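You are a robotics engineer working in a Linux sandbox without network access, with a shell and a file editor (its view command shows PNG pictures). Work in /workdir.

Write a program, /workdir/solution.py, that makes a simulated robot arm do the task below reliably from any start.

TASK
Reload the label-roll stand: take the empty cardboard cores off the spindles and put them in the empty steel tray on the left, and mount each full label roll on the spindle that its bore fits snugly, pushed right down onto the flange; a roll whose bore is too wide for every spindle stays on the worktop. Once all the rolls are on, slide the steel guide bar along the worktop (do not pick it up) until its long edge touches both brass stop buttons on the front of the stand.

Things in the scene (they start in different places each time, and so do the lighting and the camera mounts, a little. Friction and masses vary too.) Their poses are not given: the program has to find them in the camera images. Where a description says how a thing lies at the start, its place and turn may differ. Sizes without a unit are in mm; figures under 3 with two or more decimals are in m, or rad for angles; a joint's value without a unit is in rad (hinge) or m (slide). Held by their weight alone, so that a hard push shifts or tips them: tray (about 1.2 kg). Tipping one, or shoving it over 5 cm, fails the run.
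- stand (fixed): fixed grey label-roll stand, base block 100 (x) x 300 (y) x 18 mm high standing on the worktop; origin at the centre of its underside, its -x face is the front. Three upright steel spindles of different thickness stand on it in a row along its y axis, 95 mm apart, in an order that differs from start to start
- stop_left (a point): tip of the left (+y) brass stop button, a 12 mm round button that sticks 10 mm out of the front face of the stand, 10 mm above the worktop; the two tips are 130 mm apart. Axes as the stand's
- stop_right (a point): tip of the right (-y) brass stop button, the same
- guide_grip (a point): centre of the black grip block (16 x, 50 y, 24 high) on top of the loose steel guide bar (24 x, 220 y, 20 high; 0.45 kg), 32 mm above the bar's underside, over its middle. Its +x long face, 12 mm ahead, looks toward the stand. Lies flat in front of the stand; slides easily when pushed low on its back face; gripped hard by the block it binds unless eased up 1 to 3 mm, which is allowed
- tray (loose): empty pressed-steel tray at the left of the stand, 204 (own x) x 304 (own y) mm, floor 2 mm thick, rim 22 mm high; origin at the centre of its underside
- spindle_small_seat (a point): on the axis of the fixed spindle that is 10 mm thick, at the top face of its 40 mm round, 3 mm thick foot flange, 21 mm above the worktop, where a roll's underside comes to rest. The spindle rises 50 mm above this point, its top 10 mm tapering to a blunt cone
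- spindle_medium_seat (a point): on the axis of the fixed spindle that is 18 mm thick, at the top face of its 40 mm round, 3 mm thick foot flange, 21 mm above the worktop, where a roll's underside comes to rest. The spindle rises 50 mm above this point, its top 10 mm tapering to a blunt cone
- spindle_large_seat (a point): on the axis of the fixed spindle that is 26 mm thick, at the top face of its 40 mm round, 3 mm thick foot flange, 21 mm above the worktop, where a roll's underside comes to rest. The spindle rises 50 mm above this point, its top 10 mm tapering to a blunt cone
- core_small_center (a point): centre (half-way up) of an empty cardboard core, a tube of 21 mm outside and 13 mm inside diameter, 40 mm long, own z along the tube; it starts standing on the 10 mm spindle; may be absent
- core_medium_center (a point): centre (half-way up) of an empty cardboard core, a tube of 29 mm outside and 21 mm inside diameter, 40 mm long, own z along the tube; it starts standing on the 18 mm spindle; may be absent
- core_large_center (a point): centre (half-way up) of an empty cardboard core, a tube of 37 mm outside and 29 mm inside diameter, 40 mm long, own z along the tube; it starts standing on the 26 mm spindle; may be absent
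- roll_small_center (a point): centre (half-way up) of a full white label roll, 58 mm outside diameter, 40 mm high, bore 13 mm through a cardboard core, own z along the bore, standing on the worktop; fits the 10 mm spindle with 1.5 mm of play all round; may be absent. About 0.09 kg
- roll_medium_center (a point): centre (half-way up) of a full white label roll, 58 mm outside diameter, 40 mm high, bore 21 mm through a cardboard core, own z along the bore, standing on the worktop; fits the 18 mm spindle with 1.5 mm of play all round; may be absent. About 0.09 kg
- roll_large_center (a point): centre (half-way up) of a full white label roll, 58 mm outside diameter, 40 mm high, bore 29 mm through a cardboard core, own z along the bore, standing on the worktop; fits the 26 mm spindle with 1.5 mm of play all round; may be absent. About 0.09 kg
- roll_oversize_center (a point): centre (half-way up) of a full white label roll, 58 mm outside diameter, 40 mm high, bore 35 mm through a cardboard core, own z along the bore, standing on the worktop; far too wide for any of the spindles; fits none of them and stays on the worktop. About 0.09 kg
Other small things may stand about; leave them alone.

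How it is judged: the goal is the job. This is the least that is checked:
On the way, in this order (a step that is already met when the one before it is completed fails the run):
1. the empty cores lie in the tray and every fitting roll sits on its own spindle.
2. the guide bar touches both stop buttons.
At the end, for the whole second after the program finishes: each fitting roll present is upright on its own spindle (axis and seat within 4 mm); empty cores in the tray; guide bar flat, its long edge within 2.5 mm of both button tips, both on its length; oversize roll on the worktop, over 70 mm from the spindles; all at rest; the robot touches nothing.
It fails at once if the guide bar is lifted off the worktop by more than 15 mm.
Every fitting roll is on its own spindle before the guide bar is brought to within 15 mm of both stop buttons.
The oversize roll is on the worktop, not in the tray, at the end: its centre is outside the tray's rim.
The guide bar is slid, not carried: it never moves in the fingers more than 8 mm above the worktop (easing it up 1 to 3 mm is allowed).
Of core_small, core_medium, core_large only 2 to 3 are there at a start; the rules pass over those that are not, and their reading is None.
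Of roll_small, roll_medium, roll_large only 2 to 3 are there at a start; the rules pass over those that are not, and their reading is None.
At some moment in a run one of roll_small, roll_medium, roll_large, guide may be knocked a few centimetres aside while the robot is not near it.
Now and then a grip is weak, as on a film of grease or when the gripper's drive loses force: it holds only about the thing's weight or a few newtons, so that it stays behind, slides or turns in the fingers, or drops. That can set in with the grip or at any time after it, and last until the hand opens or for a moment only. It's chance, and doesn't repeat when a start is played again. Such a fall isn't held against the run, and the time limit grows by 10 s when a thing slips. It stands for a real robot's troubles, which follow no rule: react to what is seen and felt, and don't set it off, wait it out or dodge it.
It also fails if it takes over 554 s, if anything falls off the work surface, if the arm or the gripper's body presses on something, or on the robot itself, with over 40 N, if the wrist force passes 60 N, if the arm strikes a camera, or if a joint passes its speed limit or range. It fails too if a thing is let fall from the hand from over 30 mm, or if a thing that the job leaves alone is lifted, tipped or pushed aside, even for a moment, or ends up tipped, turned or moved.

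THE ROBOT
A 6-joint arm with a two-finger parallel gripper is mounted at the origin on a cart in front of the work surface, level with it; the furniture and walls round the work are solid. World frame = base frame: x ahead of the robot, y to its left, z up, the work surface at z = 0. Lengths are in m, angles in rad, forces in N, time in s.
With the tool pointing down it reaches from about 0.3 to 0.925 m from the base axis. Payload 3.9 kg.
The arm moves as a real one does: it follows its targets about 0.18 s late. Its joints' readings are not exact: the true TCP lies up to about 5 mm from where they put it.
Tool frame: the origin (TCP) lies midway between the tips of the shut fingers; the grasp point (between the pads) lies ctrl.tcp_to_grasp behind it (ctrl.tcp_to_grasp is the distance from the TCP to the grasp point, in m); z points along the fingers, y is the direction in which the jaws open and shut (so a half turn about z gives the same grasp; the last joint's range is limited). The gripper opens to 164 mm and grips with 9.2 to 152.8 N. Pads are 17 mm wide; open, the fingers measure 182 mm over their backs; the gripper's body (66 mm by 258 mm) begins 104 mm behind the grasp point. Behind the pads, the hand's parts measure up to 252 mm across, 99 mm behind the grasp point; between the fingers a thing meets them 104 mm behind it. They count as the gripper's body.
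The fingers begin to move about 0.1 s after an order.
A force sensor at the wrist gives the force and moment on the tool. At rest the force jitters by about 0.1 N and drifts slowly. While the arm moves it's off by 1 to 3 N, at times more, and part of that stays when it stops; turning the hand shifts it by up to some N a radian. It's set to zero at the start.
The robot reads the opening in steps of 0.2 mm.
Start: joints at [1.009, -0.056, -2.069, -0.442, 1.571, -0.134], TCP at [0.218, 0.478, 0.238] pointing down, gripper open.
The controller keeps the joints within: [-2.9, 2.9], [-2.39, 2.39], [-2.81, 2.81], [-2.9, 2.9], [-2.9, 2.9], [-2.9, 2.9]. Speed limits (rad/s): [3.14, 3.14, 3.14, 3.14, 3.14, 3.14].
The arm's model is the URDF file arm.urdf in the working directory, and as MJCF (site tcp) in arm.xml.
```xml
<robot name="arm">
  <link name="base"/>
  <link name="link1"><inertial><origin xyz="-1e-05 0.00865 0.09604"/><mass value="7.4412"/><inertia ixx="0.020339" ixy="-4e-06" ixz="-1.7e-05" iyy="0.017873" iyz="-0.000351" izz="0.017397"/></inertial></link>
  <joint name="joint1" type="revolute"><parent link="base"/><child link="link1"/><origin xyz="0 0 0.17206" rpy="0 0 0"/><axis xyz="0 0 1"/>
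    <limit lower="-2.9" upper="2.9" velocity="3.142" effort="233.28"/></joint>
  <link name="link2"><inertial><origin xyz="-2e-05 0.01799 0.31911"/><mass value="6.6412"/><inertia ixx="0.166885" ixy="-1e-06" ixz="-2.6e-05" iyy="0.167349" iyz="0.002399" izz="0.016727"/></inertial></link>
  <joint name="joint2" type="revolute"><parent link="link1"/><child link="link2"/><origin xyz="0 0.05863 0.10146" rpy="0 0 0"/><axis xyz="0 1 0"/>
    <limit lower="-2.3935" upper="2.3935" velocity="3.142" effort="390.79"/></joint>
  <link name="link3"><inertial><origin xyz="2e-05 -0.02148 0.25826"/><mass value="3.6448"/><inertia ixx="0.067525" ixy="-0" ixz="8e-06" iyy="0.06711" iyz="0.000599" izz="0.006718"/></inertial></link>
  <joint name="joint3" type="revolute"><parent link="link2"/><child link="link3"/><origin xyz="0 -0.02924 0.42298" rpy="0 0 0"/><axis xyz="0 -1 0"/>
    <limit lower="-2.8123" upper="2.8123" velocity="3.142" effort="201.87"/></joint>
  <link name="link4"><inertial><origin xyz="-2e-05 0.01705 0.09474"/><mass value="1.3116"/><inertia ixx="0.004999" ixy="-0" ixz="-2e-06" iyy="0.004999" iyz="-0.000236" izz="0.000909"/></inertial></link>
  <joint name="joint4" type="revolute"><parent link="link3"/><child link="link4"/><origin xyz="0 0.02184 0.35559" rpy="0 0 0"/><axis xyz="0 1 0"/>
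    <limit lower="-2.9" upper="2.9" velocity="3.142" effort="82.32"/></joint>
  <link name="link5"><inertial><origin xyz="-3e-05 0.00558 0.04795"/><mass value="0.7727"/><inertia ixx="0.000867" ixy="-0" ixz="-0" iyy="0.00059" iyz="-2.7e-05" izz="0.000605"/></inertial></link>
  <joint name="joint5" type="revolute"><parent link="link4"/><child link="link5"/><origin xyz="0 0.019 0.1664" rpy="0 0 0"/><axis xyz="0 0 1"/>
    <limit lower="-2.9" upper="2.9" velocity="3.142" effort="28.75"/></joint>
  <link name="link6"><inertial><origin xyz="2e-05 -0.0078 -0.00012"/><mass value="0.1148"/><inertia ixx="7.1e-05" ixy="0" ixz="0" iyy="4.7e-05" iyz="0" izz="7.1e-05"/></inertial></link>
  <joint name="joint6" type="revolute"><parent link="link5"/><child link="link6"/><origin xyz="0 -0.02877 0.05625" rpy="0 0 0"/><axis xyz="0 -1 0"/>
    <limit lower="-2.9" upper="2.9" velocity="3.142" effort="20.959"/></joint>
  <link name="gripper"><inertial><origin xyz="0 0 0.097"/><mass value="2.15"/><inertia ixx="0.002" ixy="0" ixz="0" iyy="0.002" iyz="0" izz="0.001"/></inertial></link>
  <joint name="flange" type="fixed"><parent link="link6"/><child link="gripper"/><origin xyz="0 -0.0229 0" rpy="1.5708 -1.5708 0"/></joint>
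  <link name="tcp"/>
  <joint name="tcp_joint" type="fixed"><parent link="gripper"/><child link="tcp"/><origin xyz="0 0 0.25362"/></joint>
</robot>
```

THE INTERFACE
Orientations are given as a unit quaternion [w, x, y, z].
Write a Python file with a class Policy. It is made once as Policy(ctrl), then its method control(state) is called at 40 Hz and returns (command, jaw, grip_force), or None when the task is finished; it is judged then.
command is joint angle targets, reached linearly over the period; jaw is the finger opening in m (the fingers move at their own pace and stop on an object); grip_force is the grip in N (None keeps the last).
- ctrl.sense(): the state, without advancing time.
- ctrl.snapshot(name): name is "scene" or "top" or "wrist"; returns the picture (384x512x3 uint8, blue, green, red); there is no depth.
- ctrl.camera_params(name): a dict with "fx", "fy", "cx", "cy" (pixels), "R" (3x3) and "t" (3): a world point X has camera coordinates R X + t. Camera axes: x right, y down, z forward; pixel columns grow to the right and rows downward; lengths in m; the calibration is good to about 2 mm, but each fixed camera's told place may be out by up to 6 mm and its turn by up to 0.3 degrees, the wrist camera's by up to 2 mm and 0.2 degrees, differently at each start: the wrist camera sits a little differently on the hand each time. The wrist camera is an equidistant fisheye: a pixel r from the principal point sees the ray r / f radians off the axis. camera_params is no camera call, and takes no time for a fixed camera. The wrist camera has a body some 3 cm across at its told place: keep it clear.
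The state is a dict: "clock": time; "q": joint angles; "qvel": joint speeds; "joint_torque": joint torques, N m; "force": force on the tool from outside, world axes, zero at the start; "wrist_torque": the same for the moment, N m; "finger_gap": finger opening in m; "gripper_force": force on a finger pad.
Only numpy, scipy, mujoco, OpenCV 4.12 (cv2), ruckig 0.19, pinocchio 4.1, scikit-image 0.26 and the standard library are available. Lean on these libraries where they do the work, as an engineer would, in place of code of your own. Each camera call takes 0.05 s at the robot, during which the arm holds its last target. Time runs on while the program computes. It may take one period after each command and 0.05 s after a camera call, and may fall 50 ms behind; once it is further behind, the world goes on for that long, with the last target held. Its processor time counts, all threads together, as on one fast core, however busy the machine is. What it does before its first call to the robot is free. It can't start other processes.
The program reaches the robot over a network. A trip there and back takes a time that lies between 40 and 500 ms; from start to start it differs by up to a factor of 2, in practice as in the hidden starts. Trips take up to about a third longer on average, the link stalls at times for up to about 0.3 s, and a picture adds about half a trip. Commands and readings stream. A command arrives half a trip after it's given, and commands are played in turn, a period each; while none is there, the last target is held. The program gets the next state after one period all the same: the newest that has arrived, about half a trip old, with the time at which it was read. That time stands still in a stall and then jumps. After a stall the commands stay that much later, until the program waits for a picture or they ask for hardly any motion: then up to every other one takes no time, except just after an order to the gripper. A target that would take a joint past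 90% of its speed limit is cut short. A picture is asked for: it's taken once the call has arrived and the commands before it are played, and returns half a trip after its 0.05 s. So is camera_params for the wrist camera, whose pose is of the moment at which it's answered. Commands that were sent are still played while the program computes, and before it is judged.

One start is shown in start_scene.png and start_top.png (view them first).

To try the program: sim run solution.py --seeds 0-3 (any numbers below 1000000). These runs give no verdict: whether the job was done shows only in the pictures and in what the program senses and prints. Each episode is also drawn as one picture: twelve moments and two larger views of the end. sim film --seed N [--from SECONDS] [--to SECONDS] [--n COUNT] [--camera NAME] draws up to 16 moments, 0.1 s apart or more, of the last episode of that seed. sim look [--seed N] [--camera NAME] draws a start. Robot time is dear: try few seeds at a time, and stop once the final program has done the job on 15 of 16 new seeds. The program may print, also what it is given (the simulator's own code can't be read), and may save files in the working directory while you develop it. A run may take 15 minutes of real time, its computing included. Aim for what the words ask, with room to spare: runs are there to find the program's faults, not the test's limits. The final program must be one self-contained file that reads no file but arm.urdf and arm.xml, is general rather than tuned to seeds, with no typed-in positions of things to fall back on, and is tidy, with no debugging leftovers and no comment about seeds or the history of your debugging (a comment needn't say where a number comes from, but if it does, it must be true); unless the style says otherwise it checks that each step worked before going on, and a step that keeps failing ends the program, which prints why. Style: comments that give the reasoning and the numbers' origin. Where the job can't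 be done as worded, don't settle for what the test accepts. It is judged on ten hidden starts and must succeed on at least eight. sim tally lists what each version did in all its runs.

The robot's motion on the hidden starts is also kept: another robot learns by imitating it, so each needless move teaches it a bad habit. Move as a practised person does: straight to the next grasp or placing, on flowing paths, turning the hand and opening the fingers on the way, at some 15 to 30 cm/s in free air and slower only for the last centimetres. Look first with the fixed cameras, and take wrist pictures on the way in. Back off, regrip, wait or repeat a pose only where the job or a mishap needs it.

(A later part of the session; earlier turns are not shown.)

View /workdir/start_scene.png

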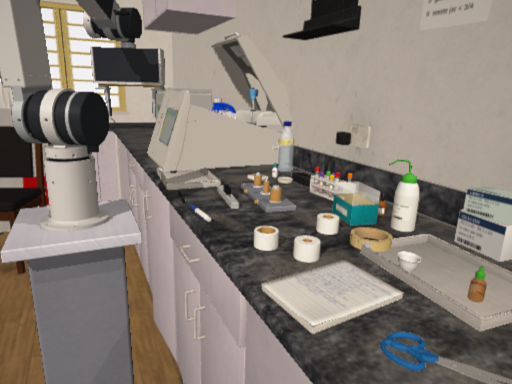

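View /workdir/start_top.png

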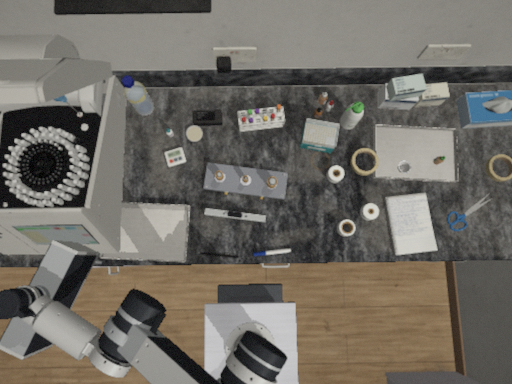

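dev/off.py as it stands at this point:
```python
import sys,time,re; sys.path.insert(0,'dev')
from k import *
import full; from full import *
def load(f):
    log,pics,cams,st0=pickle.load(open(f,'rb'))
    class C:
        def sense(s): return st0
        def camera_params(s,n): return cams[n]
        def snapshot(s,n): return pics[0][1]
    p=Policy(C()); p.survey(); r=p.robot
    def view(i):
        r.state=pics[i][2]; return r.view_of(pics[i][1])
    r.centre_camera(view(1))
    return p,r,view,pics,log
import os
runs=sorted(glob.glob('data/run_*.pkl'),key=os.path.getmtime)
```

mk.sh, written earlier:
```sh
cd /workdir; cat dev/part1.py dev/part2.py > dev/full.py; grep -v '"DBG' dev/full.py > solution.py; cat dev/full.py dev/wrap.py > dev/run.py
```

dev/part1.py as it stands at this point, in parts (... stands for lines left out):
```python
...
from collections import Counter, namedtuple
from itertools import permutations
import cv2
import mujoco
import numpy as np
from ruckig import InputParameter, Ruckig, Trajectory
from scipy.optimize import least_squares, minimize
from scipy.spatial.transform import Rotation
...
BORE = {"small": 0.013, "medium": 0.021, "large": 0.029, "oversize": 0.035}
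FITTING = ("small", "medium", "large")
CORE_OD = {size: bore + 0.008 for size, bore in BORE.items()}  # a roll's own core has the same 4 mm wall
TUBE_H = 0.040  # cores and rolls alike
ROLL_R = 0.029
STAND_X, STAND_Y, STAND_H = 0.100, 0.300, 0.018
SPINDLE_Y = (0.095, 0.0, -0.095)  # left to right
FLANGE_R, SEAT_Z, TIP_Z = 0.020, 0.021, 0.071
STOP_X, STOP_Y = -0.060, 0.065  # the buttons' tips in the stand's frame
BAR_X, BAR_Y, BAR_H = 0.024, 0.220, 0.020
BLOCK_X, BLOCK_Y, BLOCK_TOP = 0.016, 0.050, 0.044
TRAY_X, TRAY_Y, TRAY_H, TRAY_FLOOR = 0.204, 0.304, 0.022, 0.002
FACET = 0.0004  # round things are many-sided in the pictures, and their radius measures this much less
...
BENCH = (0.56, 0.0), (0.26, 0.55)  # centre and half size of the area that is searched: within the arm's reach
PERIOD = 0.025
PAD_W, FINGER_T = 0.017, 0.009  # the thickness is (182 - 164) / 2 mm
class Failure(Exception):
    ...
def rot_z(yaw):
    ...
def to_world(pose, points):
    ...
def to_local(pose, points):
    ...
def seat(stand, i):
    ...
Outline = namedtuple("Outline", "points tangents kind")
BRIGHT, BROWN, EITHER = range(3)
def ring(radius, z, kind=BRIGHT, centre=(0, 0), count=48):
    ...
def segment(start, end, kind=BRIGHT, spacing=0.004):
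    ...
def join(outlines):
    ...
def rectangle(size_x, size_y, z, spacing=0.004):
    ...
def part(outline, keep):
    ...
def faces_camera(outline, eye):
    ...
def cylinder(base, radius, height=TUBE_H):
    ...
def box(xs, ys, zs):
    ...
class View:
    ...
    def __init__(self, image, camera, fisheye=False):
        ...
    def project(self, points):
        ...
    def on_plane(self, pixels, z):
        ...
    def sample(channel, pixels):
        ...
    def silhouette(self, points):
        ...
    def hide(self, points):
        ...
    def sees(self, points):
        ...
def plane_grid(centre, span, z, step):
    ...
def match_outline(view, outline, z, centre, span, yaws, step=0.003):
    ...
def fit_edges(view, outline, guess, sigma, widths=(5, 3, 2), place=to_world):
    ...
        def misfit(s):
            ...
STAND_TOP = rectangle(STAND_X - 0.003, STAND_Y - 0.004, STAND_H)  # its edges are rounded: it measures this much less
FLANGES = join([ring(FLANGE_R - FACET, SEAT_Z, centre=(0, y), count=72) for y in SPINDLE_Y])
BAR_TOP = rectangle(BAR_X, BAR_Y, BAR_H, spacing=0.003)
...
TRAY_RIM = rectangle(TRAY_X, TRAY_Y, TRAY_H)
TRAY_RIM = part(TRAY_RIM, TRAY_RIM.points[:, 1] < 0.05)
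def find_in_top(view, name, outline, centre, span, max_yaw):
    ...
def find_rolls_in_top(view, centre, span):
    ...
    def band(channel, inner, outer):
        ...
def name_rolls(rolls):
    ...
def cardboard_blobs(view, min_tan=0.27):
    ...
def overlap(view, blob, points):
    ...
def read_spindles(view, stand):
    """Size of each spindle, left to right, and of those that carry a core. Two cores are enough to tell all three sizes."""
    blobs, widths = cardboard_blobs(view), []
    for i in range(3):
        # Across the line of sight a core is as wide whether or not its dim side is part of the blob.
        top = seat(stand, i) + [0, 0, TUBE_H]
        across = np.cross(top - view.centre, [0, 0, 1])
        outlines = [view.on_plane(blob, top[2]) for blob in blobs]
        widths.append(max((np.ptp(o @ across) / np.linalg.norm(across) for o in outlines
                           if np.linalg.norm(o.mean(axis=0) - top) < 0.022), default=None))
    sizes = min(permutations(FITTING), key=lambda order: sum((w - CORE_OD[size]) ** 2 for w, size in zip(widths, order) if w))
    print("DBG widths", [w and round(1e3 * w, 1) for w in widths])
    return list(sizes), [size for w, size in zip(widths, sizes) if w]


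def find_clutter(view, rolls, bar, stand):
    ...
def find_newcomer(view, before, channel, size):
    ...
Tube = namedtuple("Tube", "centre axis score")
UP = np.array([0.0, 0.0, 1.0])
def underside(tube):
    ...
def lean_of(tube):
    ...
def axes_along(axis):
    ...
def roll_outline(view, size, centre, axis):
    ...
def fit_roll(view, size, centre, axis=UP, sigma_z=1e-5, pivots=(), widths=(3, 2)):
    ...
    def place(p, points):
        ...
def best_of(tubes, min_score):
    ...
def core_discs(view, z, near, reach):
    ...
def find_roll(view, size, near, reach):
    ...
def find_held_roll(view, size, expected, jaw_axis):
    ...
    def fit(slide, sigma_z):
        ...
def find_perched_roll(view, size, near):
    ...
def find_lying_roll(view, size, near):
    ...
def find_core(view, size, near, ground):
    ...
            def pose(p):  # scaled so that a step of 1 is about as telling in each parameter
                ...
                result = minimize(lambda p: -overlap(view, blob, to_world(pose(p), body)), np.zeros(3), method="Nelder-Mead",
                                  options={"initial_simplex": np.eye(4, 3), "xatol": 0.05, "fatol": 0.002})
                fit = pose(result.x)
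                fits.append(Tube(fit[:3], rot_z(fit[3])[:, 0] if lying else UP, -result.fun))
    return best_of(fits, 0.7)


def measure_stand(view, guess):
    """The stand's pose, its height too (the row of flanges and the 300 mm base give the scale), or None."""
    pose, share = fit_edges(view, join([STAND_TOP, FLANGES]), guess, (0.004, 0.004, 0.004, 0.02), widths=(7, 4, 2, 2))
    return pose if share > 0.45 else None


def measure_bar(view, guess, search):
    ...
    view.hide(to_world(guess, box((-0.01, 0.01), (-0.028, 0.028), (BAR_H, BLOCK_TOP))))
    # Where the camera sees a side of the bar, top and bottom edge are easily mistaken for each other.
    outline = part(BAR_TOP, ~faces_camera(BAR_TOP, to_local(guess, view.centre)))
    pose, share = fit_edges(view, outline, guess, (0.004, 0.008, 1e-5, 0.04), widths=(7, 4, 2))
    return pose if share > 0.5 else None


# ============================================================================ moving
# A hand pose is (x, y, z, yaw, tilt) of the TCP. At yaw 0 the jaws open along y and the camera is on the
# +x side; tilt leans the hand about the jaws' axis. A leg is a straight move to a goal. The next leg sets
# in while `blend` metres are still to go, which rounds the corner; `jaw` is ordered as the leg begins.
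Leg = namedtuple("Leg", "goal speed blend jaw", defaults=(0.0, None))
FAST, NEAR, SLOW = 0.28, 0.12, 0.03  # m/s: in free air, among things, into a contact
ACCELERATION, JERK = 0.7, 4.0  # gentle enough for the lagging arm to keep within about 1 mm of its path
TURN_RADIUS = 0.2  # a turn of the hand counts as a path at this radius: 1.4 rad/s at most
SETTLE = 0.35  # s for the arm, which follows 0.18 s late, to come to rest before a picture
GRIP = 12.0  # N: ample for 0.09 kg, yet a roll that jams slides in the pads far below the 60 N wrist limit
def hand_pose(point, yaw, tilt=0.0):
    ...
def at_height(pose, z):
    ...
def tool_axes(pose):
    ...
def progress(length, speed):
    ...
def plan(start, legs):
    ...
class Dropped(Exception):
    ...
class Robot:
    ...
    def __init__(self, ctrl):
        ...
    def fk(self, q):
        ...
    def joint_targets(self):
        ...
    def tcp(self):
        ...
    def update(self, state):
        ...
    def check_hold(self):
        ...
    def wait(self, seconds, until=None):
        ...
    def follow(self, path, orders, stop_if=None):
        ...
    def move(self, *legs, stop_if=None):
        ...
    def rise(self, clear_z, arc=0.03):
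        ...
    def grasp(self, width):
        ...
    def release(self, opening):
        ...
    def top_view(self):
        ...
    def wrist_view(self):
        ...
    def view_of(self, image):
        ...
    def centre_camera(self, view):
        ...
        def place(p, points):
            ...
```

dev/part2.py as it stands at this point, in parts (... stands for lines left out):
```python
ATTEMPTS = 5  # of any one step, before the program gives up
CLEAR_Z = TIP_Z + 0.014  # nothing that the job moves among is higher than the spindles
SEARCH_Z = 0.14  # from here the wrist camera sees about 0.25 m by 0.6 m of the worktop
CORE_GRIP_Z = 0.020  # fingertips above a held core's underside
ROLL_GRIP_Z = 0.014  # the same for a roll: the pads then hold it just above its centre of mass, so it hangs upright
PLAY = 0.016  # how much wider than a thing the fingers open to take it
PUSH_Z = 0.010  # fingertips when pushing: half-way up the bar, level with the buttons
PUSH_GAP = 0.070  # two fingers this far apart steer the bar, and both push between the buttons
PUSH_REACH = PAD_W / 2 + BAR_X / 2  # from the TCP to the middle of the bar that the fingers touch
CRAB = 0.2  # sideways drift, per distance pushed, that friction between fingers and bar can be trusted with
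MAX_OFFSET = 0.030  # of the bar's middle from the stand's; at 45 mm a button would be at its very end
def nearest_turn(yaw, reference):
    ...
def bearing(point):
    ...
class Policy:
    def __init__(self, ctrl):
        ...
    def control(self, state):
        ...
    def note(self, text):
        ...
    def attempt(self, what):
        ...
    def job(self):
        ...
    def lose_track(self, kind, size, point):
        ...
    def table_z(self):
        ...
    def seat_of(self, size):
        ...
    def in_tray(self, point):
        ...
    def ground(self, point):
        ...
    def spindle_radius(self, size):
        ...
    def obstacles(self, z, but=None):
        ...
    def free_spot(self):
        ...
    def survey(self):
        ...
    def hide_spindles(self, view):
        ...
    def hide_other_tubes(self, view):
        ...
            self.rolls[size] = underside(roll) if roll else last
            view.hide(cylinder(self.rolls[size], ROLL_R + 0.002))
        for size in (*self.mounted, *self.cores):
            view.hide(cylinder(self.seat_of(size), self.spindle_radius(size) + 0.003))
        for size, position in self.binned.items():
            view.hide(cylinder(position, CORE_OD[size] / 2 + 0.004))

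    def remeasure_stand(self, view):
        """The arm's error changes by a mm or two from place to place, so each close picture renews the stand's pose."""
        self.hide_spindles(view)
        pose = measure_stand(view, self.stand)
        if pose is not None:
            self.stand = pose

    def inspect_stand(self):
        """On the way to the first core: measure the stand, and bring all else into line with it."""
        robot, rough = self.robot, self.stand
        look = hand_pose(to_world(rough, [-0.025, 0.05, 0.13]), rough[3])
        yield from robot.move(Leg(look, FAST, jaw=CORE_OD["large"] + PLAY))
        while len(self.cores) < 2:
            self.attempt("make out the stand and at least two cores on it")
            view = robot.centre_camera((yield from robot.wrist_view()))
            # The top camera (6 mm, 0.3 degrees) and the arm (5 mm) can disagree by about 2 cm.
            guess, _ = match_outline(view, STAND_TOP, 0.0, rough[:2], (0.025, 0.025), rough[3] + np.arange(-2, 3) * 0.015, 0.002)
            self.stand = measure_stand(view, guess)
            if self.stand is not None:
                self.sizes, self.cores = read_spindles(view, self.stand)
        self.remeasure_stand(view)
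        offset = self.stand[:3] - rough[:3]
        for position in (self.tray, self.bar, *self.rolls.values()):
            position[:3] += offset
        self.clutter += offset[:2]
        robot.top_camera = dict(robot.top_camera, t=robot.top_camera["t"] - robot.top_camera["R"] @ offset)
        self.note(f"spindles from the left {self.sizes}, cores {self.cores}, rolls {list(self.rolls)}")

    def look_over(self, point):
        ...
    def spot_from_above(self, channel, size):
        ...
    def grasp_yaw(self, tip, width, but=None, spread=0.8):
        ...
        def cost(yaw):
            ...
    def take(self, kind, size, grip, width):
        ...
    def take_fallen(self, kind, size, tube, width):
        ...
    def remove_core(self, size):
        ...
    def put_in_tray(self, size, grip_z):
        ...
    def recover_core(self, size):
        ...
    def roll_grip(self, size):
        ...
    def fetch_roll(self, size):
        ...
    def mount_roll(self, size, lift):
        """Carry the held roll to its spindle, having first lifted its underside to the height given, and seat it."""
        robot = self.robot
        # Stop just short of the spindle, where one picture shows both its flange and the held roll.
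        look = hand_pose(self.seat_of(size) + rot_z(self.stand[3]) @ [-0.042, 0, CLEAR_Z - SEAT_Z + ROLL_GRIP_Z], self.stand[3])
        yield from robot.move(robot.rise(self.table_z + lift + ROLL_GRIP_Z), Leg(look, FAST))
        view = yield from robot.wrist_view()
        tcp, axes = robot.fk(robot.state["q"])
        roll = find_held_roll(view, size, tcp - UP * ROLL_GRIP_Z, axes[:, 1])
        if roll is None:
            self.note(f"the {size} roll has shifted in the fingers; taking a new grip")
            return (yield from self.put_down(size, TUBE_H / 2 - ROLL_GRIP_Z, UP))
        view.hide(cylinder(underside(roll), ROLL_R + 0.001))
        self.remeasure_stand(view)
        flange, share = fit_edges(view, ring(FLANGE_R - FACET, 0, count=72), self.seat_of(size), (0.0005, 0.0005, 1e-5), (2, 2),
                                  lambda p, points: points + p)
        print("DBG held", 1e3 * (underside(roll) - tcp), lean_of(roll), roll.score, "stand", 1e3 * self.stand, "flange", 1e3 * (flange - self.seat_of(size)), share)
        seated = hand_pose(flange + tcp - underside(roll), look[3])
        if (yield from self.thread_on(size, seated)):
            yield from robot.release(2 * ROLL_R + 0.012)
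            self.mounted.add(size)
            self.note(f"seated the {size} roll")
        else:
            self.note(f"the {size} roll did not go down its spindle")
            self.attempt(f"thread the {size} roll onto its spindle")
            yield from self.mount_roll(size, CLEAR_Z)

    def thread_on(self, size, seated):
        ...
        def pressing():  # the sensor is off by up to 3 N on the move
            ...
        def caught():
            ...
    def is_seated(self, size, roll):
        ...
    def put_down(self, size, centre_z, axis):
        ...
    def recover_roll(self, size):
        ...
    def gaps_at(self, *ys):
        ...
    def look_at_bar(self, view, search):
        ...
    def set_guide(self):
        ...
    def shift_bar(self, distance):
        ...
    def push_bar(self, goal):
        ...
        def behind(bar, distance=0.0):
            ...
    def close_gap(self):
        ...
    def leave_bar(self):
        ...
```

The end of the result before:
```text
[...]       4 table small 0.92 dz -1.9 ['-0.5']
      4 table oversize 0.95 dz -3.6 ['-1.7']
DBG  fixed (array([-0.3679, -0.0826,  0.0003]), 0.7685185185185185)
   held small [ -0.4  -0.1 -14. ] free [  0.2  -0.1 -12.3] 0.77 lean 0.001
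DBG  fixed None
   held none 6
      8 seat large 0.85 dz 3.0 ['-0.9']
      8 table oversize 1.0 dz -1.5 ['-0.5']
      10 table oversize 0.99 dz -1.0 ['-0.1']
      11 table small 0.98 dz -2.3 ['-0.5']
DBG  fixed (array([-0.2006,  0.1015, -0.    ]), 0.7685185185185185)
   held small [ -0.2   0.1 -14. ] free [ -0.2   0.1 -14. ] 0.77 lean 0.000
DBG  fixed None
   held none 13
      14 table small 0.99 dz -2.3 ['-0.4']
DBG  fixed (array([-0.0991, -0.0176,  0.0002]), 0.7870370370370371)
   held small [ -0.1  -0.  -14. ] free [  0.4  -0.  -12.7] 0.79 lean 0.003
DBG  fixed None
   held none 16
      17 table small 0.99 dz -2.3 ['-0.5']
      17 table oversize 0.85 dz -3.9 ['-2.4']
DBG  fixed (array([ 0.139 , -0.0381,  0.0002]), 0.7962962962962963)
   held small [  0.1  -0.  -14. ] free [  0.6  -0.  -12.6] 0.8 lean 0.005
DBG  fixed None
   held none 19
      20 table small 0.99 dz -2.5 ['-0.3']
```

```bash
cd /workdir; python3 - <<'E'
def rep(a,b):
    global s
    assert a in s,a
    s=s.replace(a,b)
s=open('dev/part1.py').read()
rep("widths.append(max((np.ptp(o @ across) / np.linalg.norm(across) for o in outlines","widths.append(max((np.ptp(o @ across) / np.linalg.norm(across) + 0.001 for o in outlines  # a pixel is 1 mm")
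rep("[w and round(1e3 * w, 1) for w in widths]","[w and round(1e3 * float(w), 1) for w in widths]")
open('dev/part1.py','w').write(s)
s=open('dev/part2.py').read()
rep("            return (yield from self.put_down(size, TUBE_H / 2 - ROLL_GRIP_Z, UP))","            # It may have been pushed up in the fingers, so take the fingertips down to 7 mm before letting go.\n            return (yield from self.put_down(size, TUBE_H / 2 - 0.005, UP))")
open('dev/part2.py','w').write(s)
E
sh dev/mk.sh; sim run dev/run.py --seeds 4-9 | grep -v -e "set the" -e fixed -e drawn
```

```text
seed 4: ran (62.7 s, 0.57 s of it while the program computed)
  peaks (forces smoothed over 0.04 s; joint_speed as a share of its limit): {'wrist_N': 23.67, 'joint_speed': 0.54}
  printed:
    LOG data/run_526770.pkl
    DBG widths [28.1, 36.7, 20.4]
      5.4 s  spindles from the left ['medium', 'large', 'small'], cores ['medium', 'large', 'small'], rolls ['large', 'oversize', 'small']
    DBG held [ -0.31   0.18 -14.  ] 1.4901161193847656e-08 0.8314606741573034 stand [ 653.48  -24.61   -4.45 -122.17] flange [-0.42  0.02  0.  ] 0.6595744680851063
    DBG seat 0.24786411290542154 11.00026995829165
     36.1 s  seated the large roll
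    DBG held [  0.1    0.05 -14.  ] 0.0 0.7685185185185185 stand [ 653.61  -24.53   -3.78 -122.44] flange [-0.32  0.2  -0.  ] 0.9722222222222222
    DBG seat -0.5441551656618915 7.121787525818411
     46.9 s  seated the small roll
    DBG bar -135.7439321414801 -27.288539512045883 0.019467470777654997 [ 651.98  -24.17   -4.87 -122.86]
    DBG gaps [7.93 7.78] [ 653.07  -25.01   -4.38 -122.79]
    DBG touch 1.0877398704112686 0.23932199974921348
    DBG final gaps [-4.59 -5.15] [-67.07 -15.26  -0.  ]
     61.0 s  the guide bar touches both buttons; done
seed 5: ran (57.56 s, 0.57 s of it while the program computed)
  peaks (forces smoothed over 0.04 s; joint_speed as a share of its limit): {'wrist_N': 23.92, 'joint_speed': 0.55}
  printed:
    LOG data/run_513458.pkl
    DBG widths [36.9, 20.6, 28.9]
      5.2 s  spindles from the left ['large', 'small', 'medium'], cores ['large', 'small', 'medium'], rolls ['small', 'oversize', 'medium']
    DBG held [ -0.46   0.27 -14.  ] 0.0 0.7476635514018691 stand [656.81  22.73  -4.2  -64.18] flange [-0.16 -0.06 -0.  ] 1.0
    DBG seat 0.12206333133475689 9.753856225640606
     34.9 s  seated the small roll
    DBG held [ -0.19   0.36 -14.  ] 1.4901161193847656e-08 0.7741935483870968 stand [657.09  22.92  -3.63 -64.37] flange [-0.29  0.14 -0.  ] 0.8095238095238095
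    DBG seat 0.09386680102430045 10.117884533785107
     45.1 s  seated the medium roll
    DBG bar -152.42541639015982 20.75485460298031 0.22699826135129864 [655.96  22.46  -5.06 -64.42]
    DBG gaps [8.81 8.84] [657.8   24.02  -8.2  -64.57]
    DBG touch -1.5372601295886923 -2.5295549982728787
    DBG final gaps [-0.6  -0.61] [-71.4   14.88  -0.  ]
     55.9 s  the guide bar touches both buttons; done
seed 6: ran (66.88 s, 0.71 s of it while the program computed)
  peaks (forces smoothed over 0.04 s; joint_speed as a share of its limit): {'wrist_N': 26.28, 'joint_speed': 0.56}
  printed:
    LOG data/run_500882.pkl
    DBG widths [28.5, 20.2, 36.3]
      5.0 s  spindles from the left ['medium', 'small', 'large'], cores ['medium', 'small', 'large'], rolls ['medium', 'oversize', 'small']
      7.9 s  the medium core slipped from the fingers
      9.7 s  it is still on its spindle
    DBG held [  0.85   0.15 -14.  ] 1.4901161193847656e-08 0.8865979381443299 stand [637.99  -8.89  -1.17 -33.53] flange [-0.3  -0.22 -0.  ] 0.7761194029850746
    DBG seat 2.2961023503224878 20.66880194427111
     40.6 s  seated the medium roll
    DBG held [  0.03   0.09 -14.  ] 1.4901161193847656e-08 0.8715596330275229 stand [637.68  -8.91  -1.24 -35.6 ] flange [-0.23 -0.04 -0.  ] 1.0
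    DBG seat 0.39957340545829223 11.648887211993094
     51.4 s  seated the small roll
    DBG bar -154.12784672758715 11.648532992766167 0.2385638245472048 [636.14  -9.04  -1.77 -34.7 ]
    DBG gaps [8.34 7.84] [637.38  -9.34  -1.1  -36.64]
    DBG touch 1.2977398704112681 0.6065494030300683
    DBG final gaps [-0.87 -0.97] [-71.08   6.06  -0.  ]
     65.3 s  the guide bar touches both buttons; done
seed 7: ran (65.43 s, 0.5 s of it while the program computed)
  peaks (forces smoothed over 0.04 s; joint_speed as a share of its limit): {'wrist_N': 19.27, 'joint_speed': 0.48}
  printed:
    LOG data/run_501644.pkl
    DBG widths [20.3, None, 36.8]
      5.2 s  spindles from the left ['small', 'medium', 'large'], cores ['small', 'large'], rolls ['large', 'small', 'oversize', 'medium']
    DBG held [  0.12   0.02 -14.  ] 0.0 0.7889908256880734 stand [676.79   0.    -2.63 -77.06] flange [-0.09 -0.15 -0.  ] 0.9861111111111112
    DBG seat 0.42042093703499595 10.926735594008358
     27.8 s  seated the small roll
    DBG held [  0.3   0.  -14. ] 1.4901161193847656e-08 0.8144329896907216 stand [676.38   0.04  -2.85 -78.23] flange [-0.25 -0.05 -0.  ] 0.7910447761194029
    DBG seat 0.7588675172418707 14.839588080530095
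     38.9 s  seated the medium roll
    DBG held [  0.09  -0.01 -14.  ] 0.0 0.9213483146067416 stand [677.25   0.61  -1.83 -80.24] flange [-0.33 -0.01 -0.  ] 0.7608695652173914
    DBG seat -1.2167302315233275 6.002665933757152
     50.4 s  seated the large roll
    DBG bar -139.55135520423136 -26.949560448012946 -0.09017785522948359 [675.53   0.74  -3.71 -77.47]
    DBG gaps [8.26 8.11] [676.25   0.17  -2.58 -78.69]
    DBG touch 0.8602398704113055 0.21520690162564698
    DBG final gaps [-0.41 -0.43] [-71.58 -17.79  -0.  ]
     63.9 s  the guide bar touches both buttons; done
seed 8: ran (67.43 s, 0.48 s of it while the program computed)
  peaks (forces smoothed over 0.04 s; joint_speed as a share of its limit): {'wrist_N': 18.5, 'joint_speed': 0.54}
  printed:
    LOG data/run_516150.pkl
    DBG widths [28.5, 20.3, 36.8]
      5.4 s  spindles from the left ['medium', 'small', 'large'], cores ['medium', 'small', 'large'], rolls ['oversize', 'large', 'medium']
    DBG held [ -0.28  -0.07 -14.  ] 0.0 0.8260869565217391 stand [646.36  27.69  -2.5   88.3 ] flange [-0.12 -0.21 -0.  ] 0.7222222222222222
    DBG seat -0.14509434234125096 8.381752747584214
     34.6 s  seated the medium roll
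    DBG held [ -0.25  -0.03 -14.  ] 0.0 0.9069767441860465 stand [647.36  28.28  -1.48  85.82] flange [-0.29  0.15 -0.  ] 0.8260869565217391
    DBG seat -0.6896500095219665 6.05019250575525
     46.7 s  seated the large roll
    DBG bar -129.6010461463044 71.61961278101481 0.10205626418926463 [645.52  27.87  -3.56  86.12]
     49.7 s  the guide bar lies too far to one side; shifting it by -74 mm
    DBG bar -122.90115792040521 -0.09494496192343846 0.09727087407065249 [646.72  27.54  -3.32  85.98]
    DBG gaps [7.42 7.78] [646.73  27.42  -2.75  86.31]
    DBG touch 0.6327398704114288 -0.13269713099024383
    DBG final gaps [-0.44 -0.47] [-71.55   0.1   -0.  ]
     65.7 s  the guide bar touches both buttons; done
seed 9: ran (82.3 s, 0.57 s of it while the program computed)
  peaks (forces smoothed over 0.04 s; joint_speed as a share of its limit): {'wrist_N': 21.3, 'joint_speed': 0.57}
  printed:
    LOG data/run_515062.pkl
    DBG widths [37.0, 29.0, 20.8]
      5.6 s  spindles from the left ['large', 'medium', 'small'], cores ['large', 'medium', 'small'], rolls ['large', 'oversize', 'medium', 'small']
    DBG held [ -0.69  -0.03 -14.  ] 0.0 0.9204545454545454 stand [646.84 -14.05  -2.79  85.27] flange [-0.28 -0.16  0.  ] 0.8
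    DBG seat -0.7996975430407394 6.008945926793805
     36.6 s  seated the large roll
    DBG held [ -0.26   0.02 -14.  ] 0.0 0.90625 stand [646.91 -13.75  -2.84  85.24] flange [-0.36 -0.16 -0.  ] 0.8387096774193549
    DBG seat 0.24834504595909468 10.215876928194264
     48.2 s  seated the medium roll
    DBG held [ -0.23   0.07 -14.  ] 0.0 0.8715596330275229 stand [647.11 -13.32  -2.11  83.89] flange [-0.22 -0.04 -0.  ] 1.0
    DBG seat -0.35007704704670406 10.058316378155759
     59.1 s  seated the small roll
    DBG bar -202.48826961503636 60.206489366563375 0.14927890872309452 [645.52 -13.69  -2.4   84.55]
     62.0 s  the guide bar lies too far to one side; shifting it by -69 mm
    DBG bar -191.98189094300318 -6.038302595618653 0.1478183248738451 [646.43 -13.86  -2.34  84.38]
    DBG gaps [5.9  6.17] [646.16 -14.62  -1.21  84.78]
    DBG touch 1.525239870411349 0.7733161232287487
    DBG final gaps [-0.64 -0.91] [-71.22  -0.37  -0.  ]
     80.7 s  the guide bar touches both buttons; done
6 run
```

```bash
cd /workdir; cat > dev/t8.py <<'E'
from off import *
def draw(im,v,P,col=(0,0,255)):
    for u in v.project(P[v.sees(P)]): cv2.circle(im,(int((u[0]+.5)*2*8-4),int((u[1]+.5)*2*8-4)),6,col,-1,shift=3)
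T=[]
for f in ['data/run_526770.pkl','data/run_513458.pkl','data/run_515062.pkl']:
    p,r,view,pics,log=load(f); v=view(1)
    g,_=match_outline(v,STAND_TOP,0.,p.stand[:2],(.025,.025),p.stand[3]+np.arange(-2,3)*.015,.002); st=measure_stand(v,g)
    for i in(-2,-1):
        v=view(i); big=cv2.resize(v.image,None,fx=2,fy=2,interpolation=cv2.INTER_CUBIC)
        T.append(big[200:540,50:1000])
cv2.imwrite('a.png',np.vstack([np.hstack(T[i*2:i*2+2]) for i in range(3)]))
E
python3 dev/t8.py
```

View /workdir/a.png

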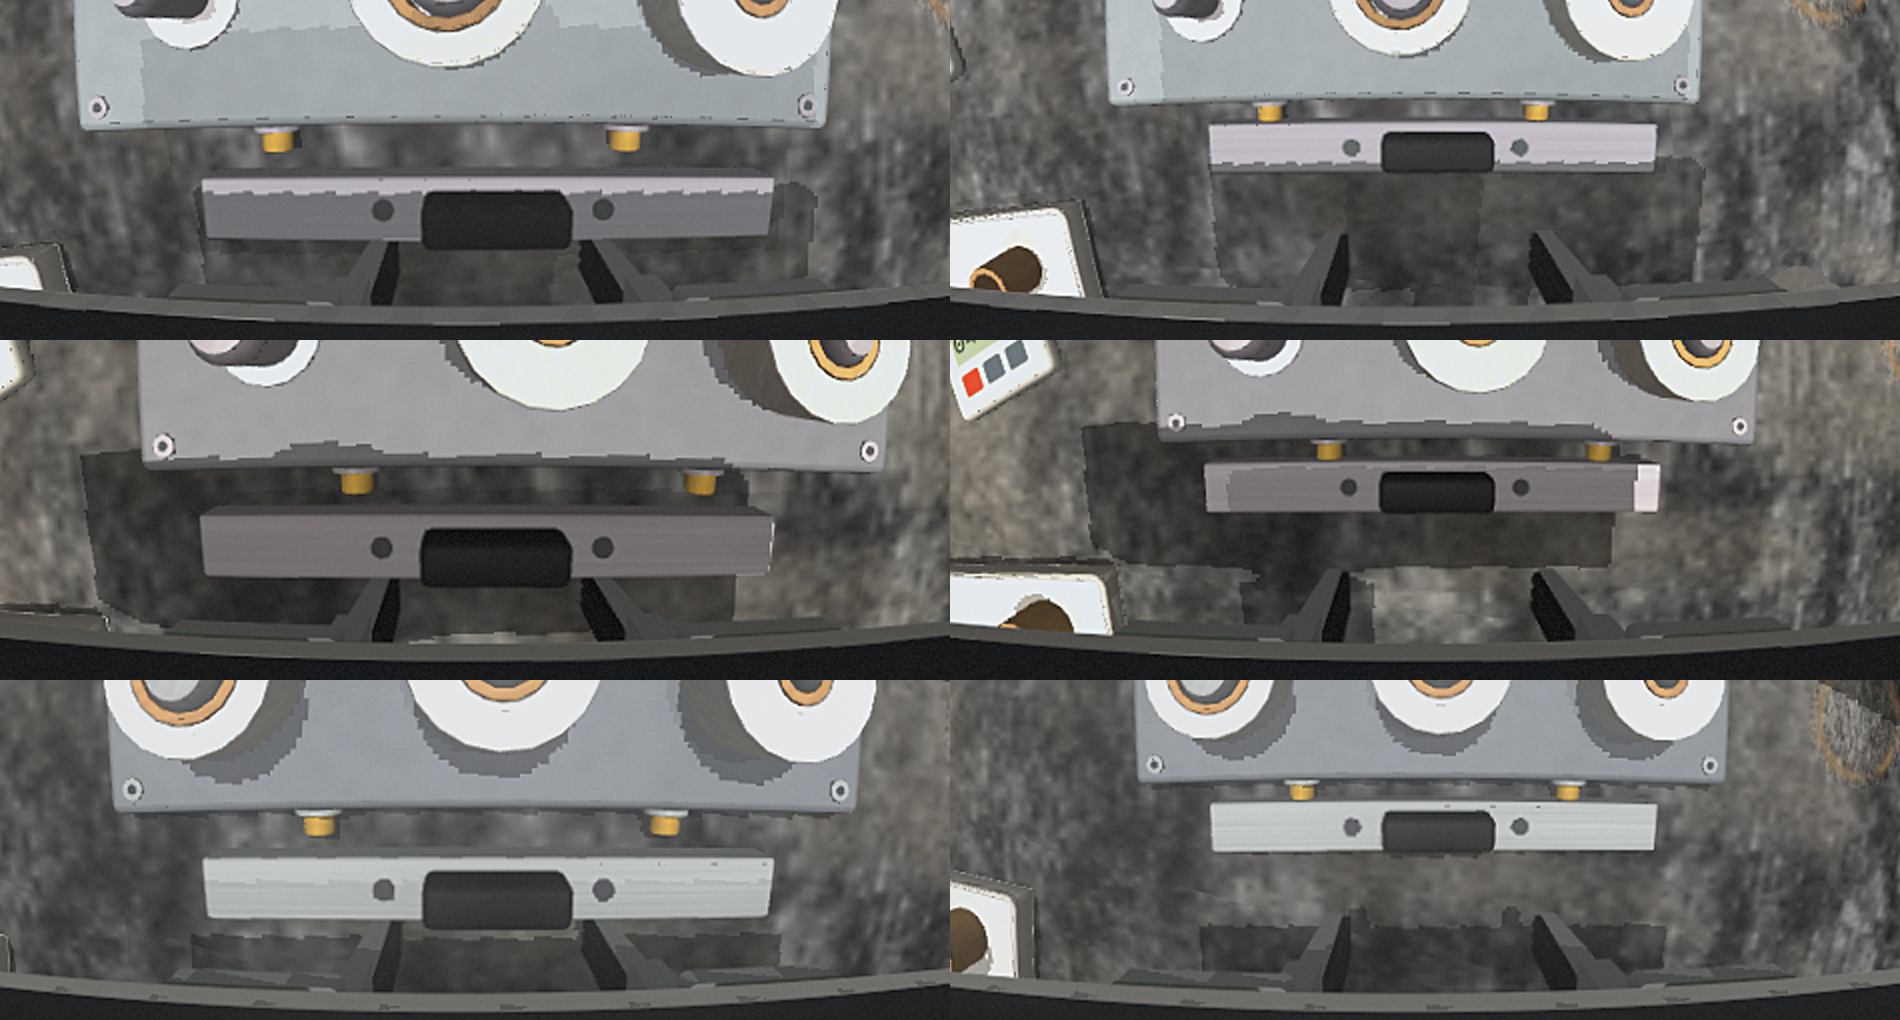

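```bash
cd /workdir; python3 - <<'E'
def rep(a,b):
    global s
    assert a in s,a
    s=s.replace(a,b)
s=open('dev/part1.py').read()
a=s.index("def measure_stand"); b=s.index("# ============================================================================ moving")
s=s[:a]+'''def measure_stand(view, guess, sigma_z=0.004, widths=(7, 4, 2, 2)):
    """The stand's pose, its height too (the row of flanges and the 300 mm base give the scale), or None."""
    pose, share = fit_edges(view, join([STAND_TOP, FLANGES]), guess, (0.004, 0.004, sigma_z, 0.02), widths)
    return pose if share > 0.45 else None


def align_with_stops(view, stand):
    """The stand's pose, set right along its x by the brass tips themselves: their colour is proof against shadows."""
    tips = join([segment((STOP_X, y + 0.004, 0.0155), (STOP_X, y - 0.004, 0.0155), BROWN, 0.0007) for y in (STOP_Y, -STOP_Y)])
    ahead = np.r_[rot_z(stand[3])[:, 0], 0]
    (shift,), share = fit_edges(view, tips, [0], [0.002], (3, 2), lambda p, points: to_world(stand + p * ahead, points))
    return stand + shift * ahead if share > 0.7 else stand


def measure_bar(view, guess, search):
    """The guide bar's pose; None if it is not near the guess."""
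    if search:  # wide enough for a knock of a few centimetres
        guess, _ = match_outline(view, BAR_TOP, guess[2], guess[:2], (0.09, 0.09), guess[3] + np.arange(-0.8, 0.81, 0.04))
    view.hide(to_world(guess, box((-0.01, 0.01), (-0.028, 0.028), (BAR_H, BLOCK_TOP))))
    foot = rectangle(BAR_X, BAR_Y, 0.0, 0.006)
    foot = part(foot, faces_camera(foot, to_local(guess, view.centre)))
    outline = join([BAR_TOP, foot._replace(kind=np.full(len(foot.kind), EITHER))])
    # The hand's shadow has an edge parallel to the bar's. From several starts, keep the fit that most edges agree with.
    fits = [fit_edges(view, outline, np.r_[to_world(guess, [x, 0, 0]), guess[3]], (0.003, 0.008, 1e-5, 0.04), (3, 3, 2))
            for x in (0, -0.003, 0.003)]
    pose, share = max(fits, key=lambda fit: fit[1])
    print("DBG  bar shares", [round(f[1], 2) for f in fits])
    return pose if share > 0.45 else None


'''+s[b:]
open('dev/part1.py','w').write(s)
s=open('dev/part2.py').read()
rep("def remeasure_stand(self, view):","def remeasure_stand(self, view, sigma_z=0.002):")
rep("pose = measure_stand(view, self.stand)\n        if pose","pose = measure_stand(view, self.stand, sigma_z, (4, 2, 2))\n        if pose")
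rep('''        self.remeasure_stand(view)
        bar = measure_bar''','''        self.remeasure_stand(view, sigma_z=1e-5)  # with the flanges covered, the height is better left as it is
        self.stand = align_with_stops(view, self.stand)
        bar = measure_bar''')
open('dev/part2.py','w').write(s)
E
sh dev/mk.sh; cat > dev/t9.py <<'E'
from off import *
import io,contextlib
for f in runs:
    p,r,view,pics,log=load(f); v=view(1)
    with contextlib.redirect_stdout(io.StringIO()):
        g,_=match_outline(v,STAND_TOP,0.,p.stand[:2],(.025,.025),p.stand[3]+np.arange(-2,3)*.015,.002); p.stand=measure_stand(v,g)
        p.sizes,p.cores=read_spindles(v,p.stand); p.remeasure_stand(v); p.cores=[]
    p.mounted={s for s in p.rolls if s!='oversize'}
    tcp,ax=r.fk(pics[-2][2]['q'])
    if tcp[2]>.02: continue
    p.bar=np.r_[to_world(p.stand,[-.14,0,0]),p.stand[3]]
    v=view(-3); ok=p.look_at_bar(v,True); print(f,ok,1e3*to_local(p.stand,p.bar[:3]))
    v=view(-2); p.bar=np.r_[tcp+ax[:,0]*PUSH_REACH,p.stand[3]]; g0=p.bar.copy(); ok=p.look_at_bar(v,False); gap=p.gaps_at(.035,-.035)
    L=log[pics[-2][3]:]; F=np.array([(L[0][0]['force']-s['force'])@ax[:,0] for s,_,_ in L]); X=np.array([(r.fk(s['q'])[0]-tcp)@ax[:,0] for s,_,_ in L])
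    k=np.argmax(F>5); 
    print('   gap',1e3*gap,'felt at %.2f'%(1e3*X[k]),'err %.2f'%(1e3*(X[k]-gap.max())),'bar vs hand %.2f'%(1e3*to_local(g0,p.bar[:3])[0]))
    v=view(-1); p.bar[:3]+=ax[:,0]*gap.max(); ok=p.look_at_bar(v,False); print('   final',ok,1e3*p.gaps_at(.065,-.065))
E
python3 dev/t9.py
```

```text
DBG  bar shares [0.84, 0.85, 0.78]
data/run_249044698.pkl True [-138.1025   17.4009   -0.0005]
DBG  bar shares [0.79, 0.8, 0.24]
   gap [9.0716 8.8701] felt at 8.30 err -0.77 bar vs hand -0.32
DBG  bar shares [0.76, 0.76, 0.76]
   final True [0.4554 0.3432]
DBG  bar shares [0.52, 0.91, 0.43]
data/run_505081.pkl True [-167.3946   48.5094   -0.0003]
DBG  bar shares [0.76, 0.23, 0.5]
   gap [7.4373 7.498 ] felt at 6.95 err -0.54 bar vs hand 0.50
DBG  bar shares [0.63, 0.64, 0.63]
   final True [0.1057 0.2846]
DBG  bar shares [0.86, 0.86, 0.89]
data/run_507910.pkl True [-137.3856   -2.8686   -0.0005]
DBG  bar shares [0.75, 0.74, 0.42]
   gap [8.9105 9.0492] felt at 8.22 err -0.83 bar vs hand -0.88
DBG  bar shares [0.76, 0.79, 0.77]
   final True [0.5945 0.2694]
DBG  bar shares [0.9, 0.89, 0.89]
data/run_526770.pkl True [-136.8497  -27.0347   -0.0003]
DBG  bar shares [0.92, 0.36, 0.87]
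   gap [8.879  8.8453] felt at 8.22 err -0.66 bar vs hand 0.86
DBG  bar shares [0.71, 0.71, 0.42]
   final True [0.7754 0.2927]
DBG  bar shares [0.82, 0.81, 0.8]
data/run_513458.pkl True [-153.3597   20.7238   -0.0003]
DBG  bar shares [0.91, 0.34, 0.93]
   gap [7.0582 7.2443] felt at 6.28 err -0.96 bar vs hand 1.72
DBG  bar shares [0.74, 0.74, 0.74]
   final True [0.3383 0.5903]
DBG  bar shares [0.8, 0.79, 0.76]
data/run_501644.pkl True [-140.063   -28.1118   -0.0003]
DBG  bar shares [0.91, 0.29, 0.92]
   gap [9.095  8.9153] felt at 8.48 err -0.62 bar vs hand 0.49
DBG  bar shares [0.77, 0.77, 0.78]
   final True [0.1725 0.3292]
DBG  bar shares [0.93, 0.92, 0.6]
data/run_500882.pkl True [-155.3797   11.5261   -0.0005]
DBG  bar shares [0.71, 0.4, 0.7]
   gap [9.5911 9.5413] felt at 8.92 err -0.67 bar vs hand 0.23
DBG  bar shares [0.72, 0.71, 0.7]
   final True [0.3848 0.5664]
DBG  bar shares [0.92, 0.92, 0.92]
data/run_516150.pkl True [-123.3596   -0.1382   -0.0005]
DBG  bar shares [0.86, 0.44, 0.49]
   gap [8.432  8.7044] felt at 7.59 err -1.12 bar vs hand -0.20
DBG  bar shares [0.87, 0.87, 0.86]
   final True [0.2552 0.3756]
DBG  bar shares [0.8, 0.81, 0.43]
data/run_515062.pkl True [-193.614    -6.3029   -0.0002]
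DBG  bar shares [0.92, 0.27, 0.89]
   gap [7.6124 7.6435] felt at 6.86 err -0.78 bar vs hand 0.55
DBG  bar shares [0.65, 0.64, 0.63]
   final True [0.3571 0.4663]
```

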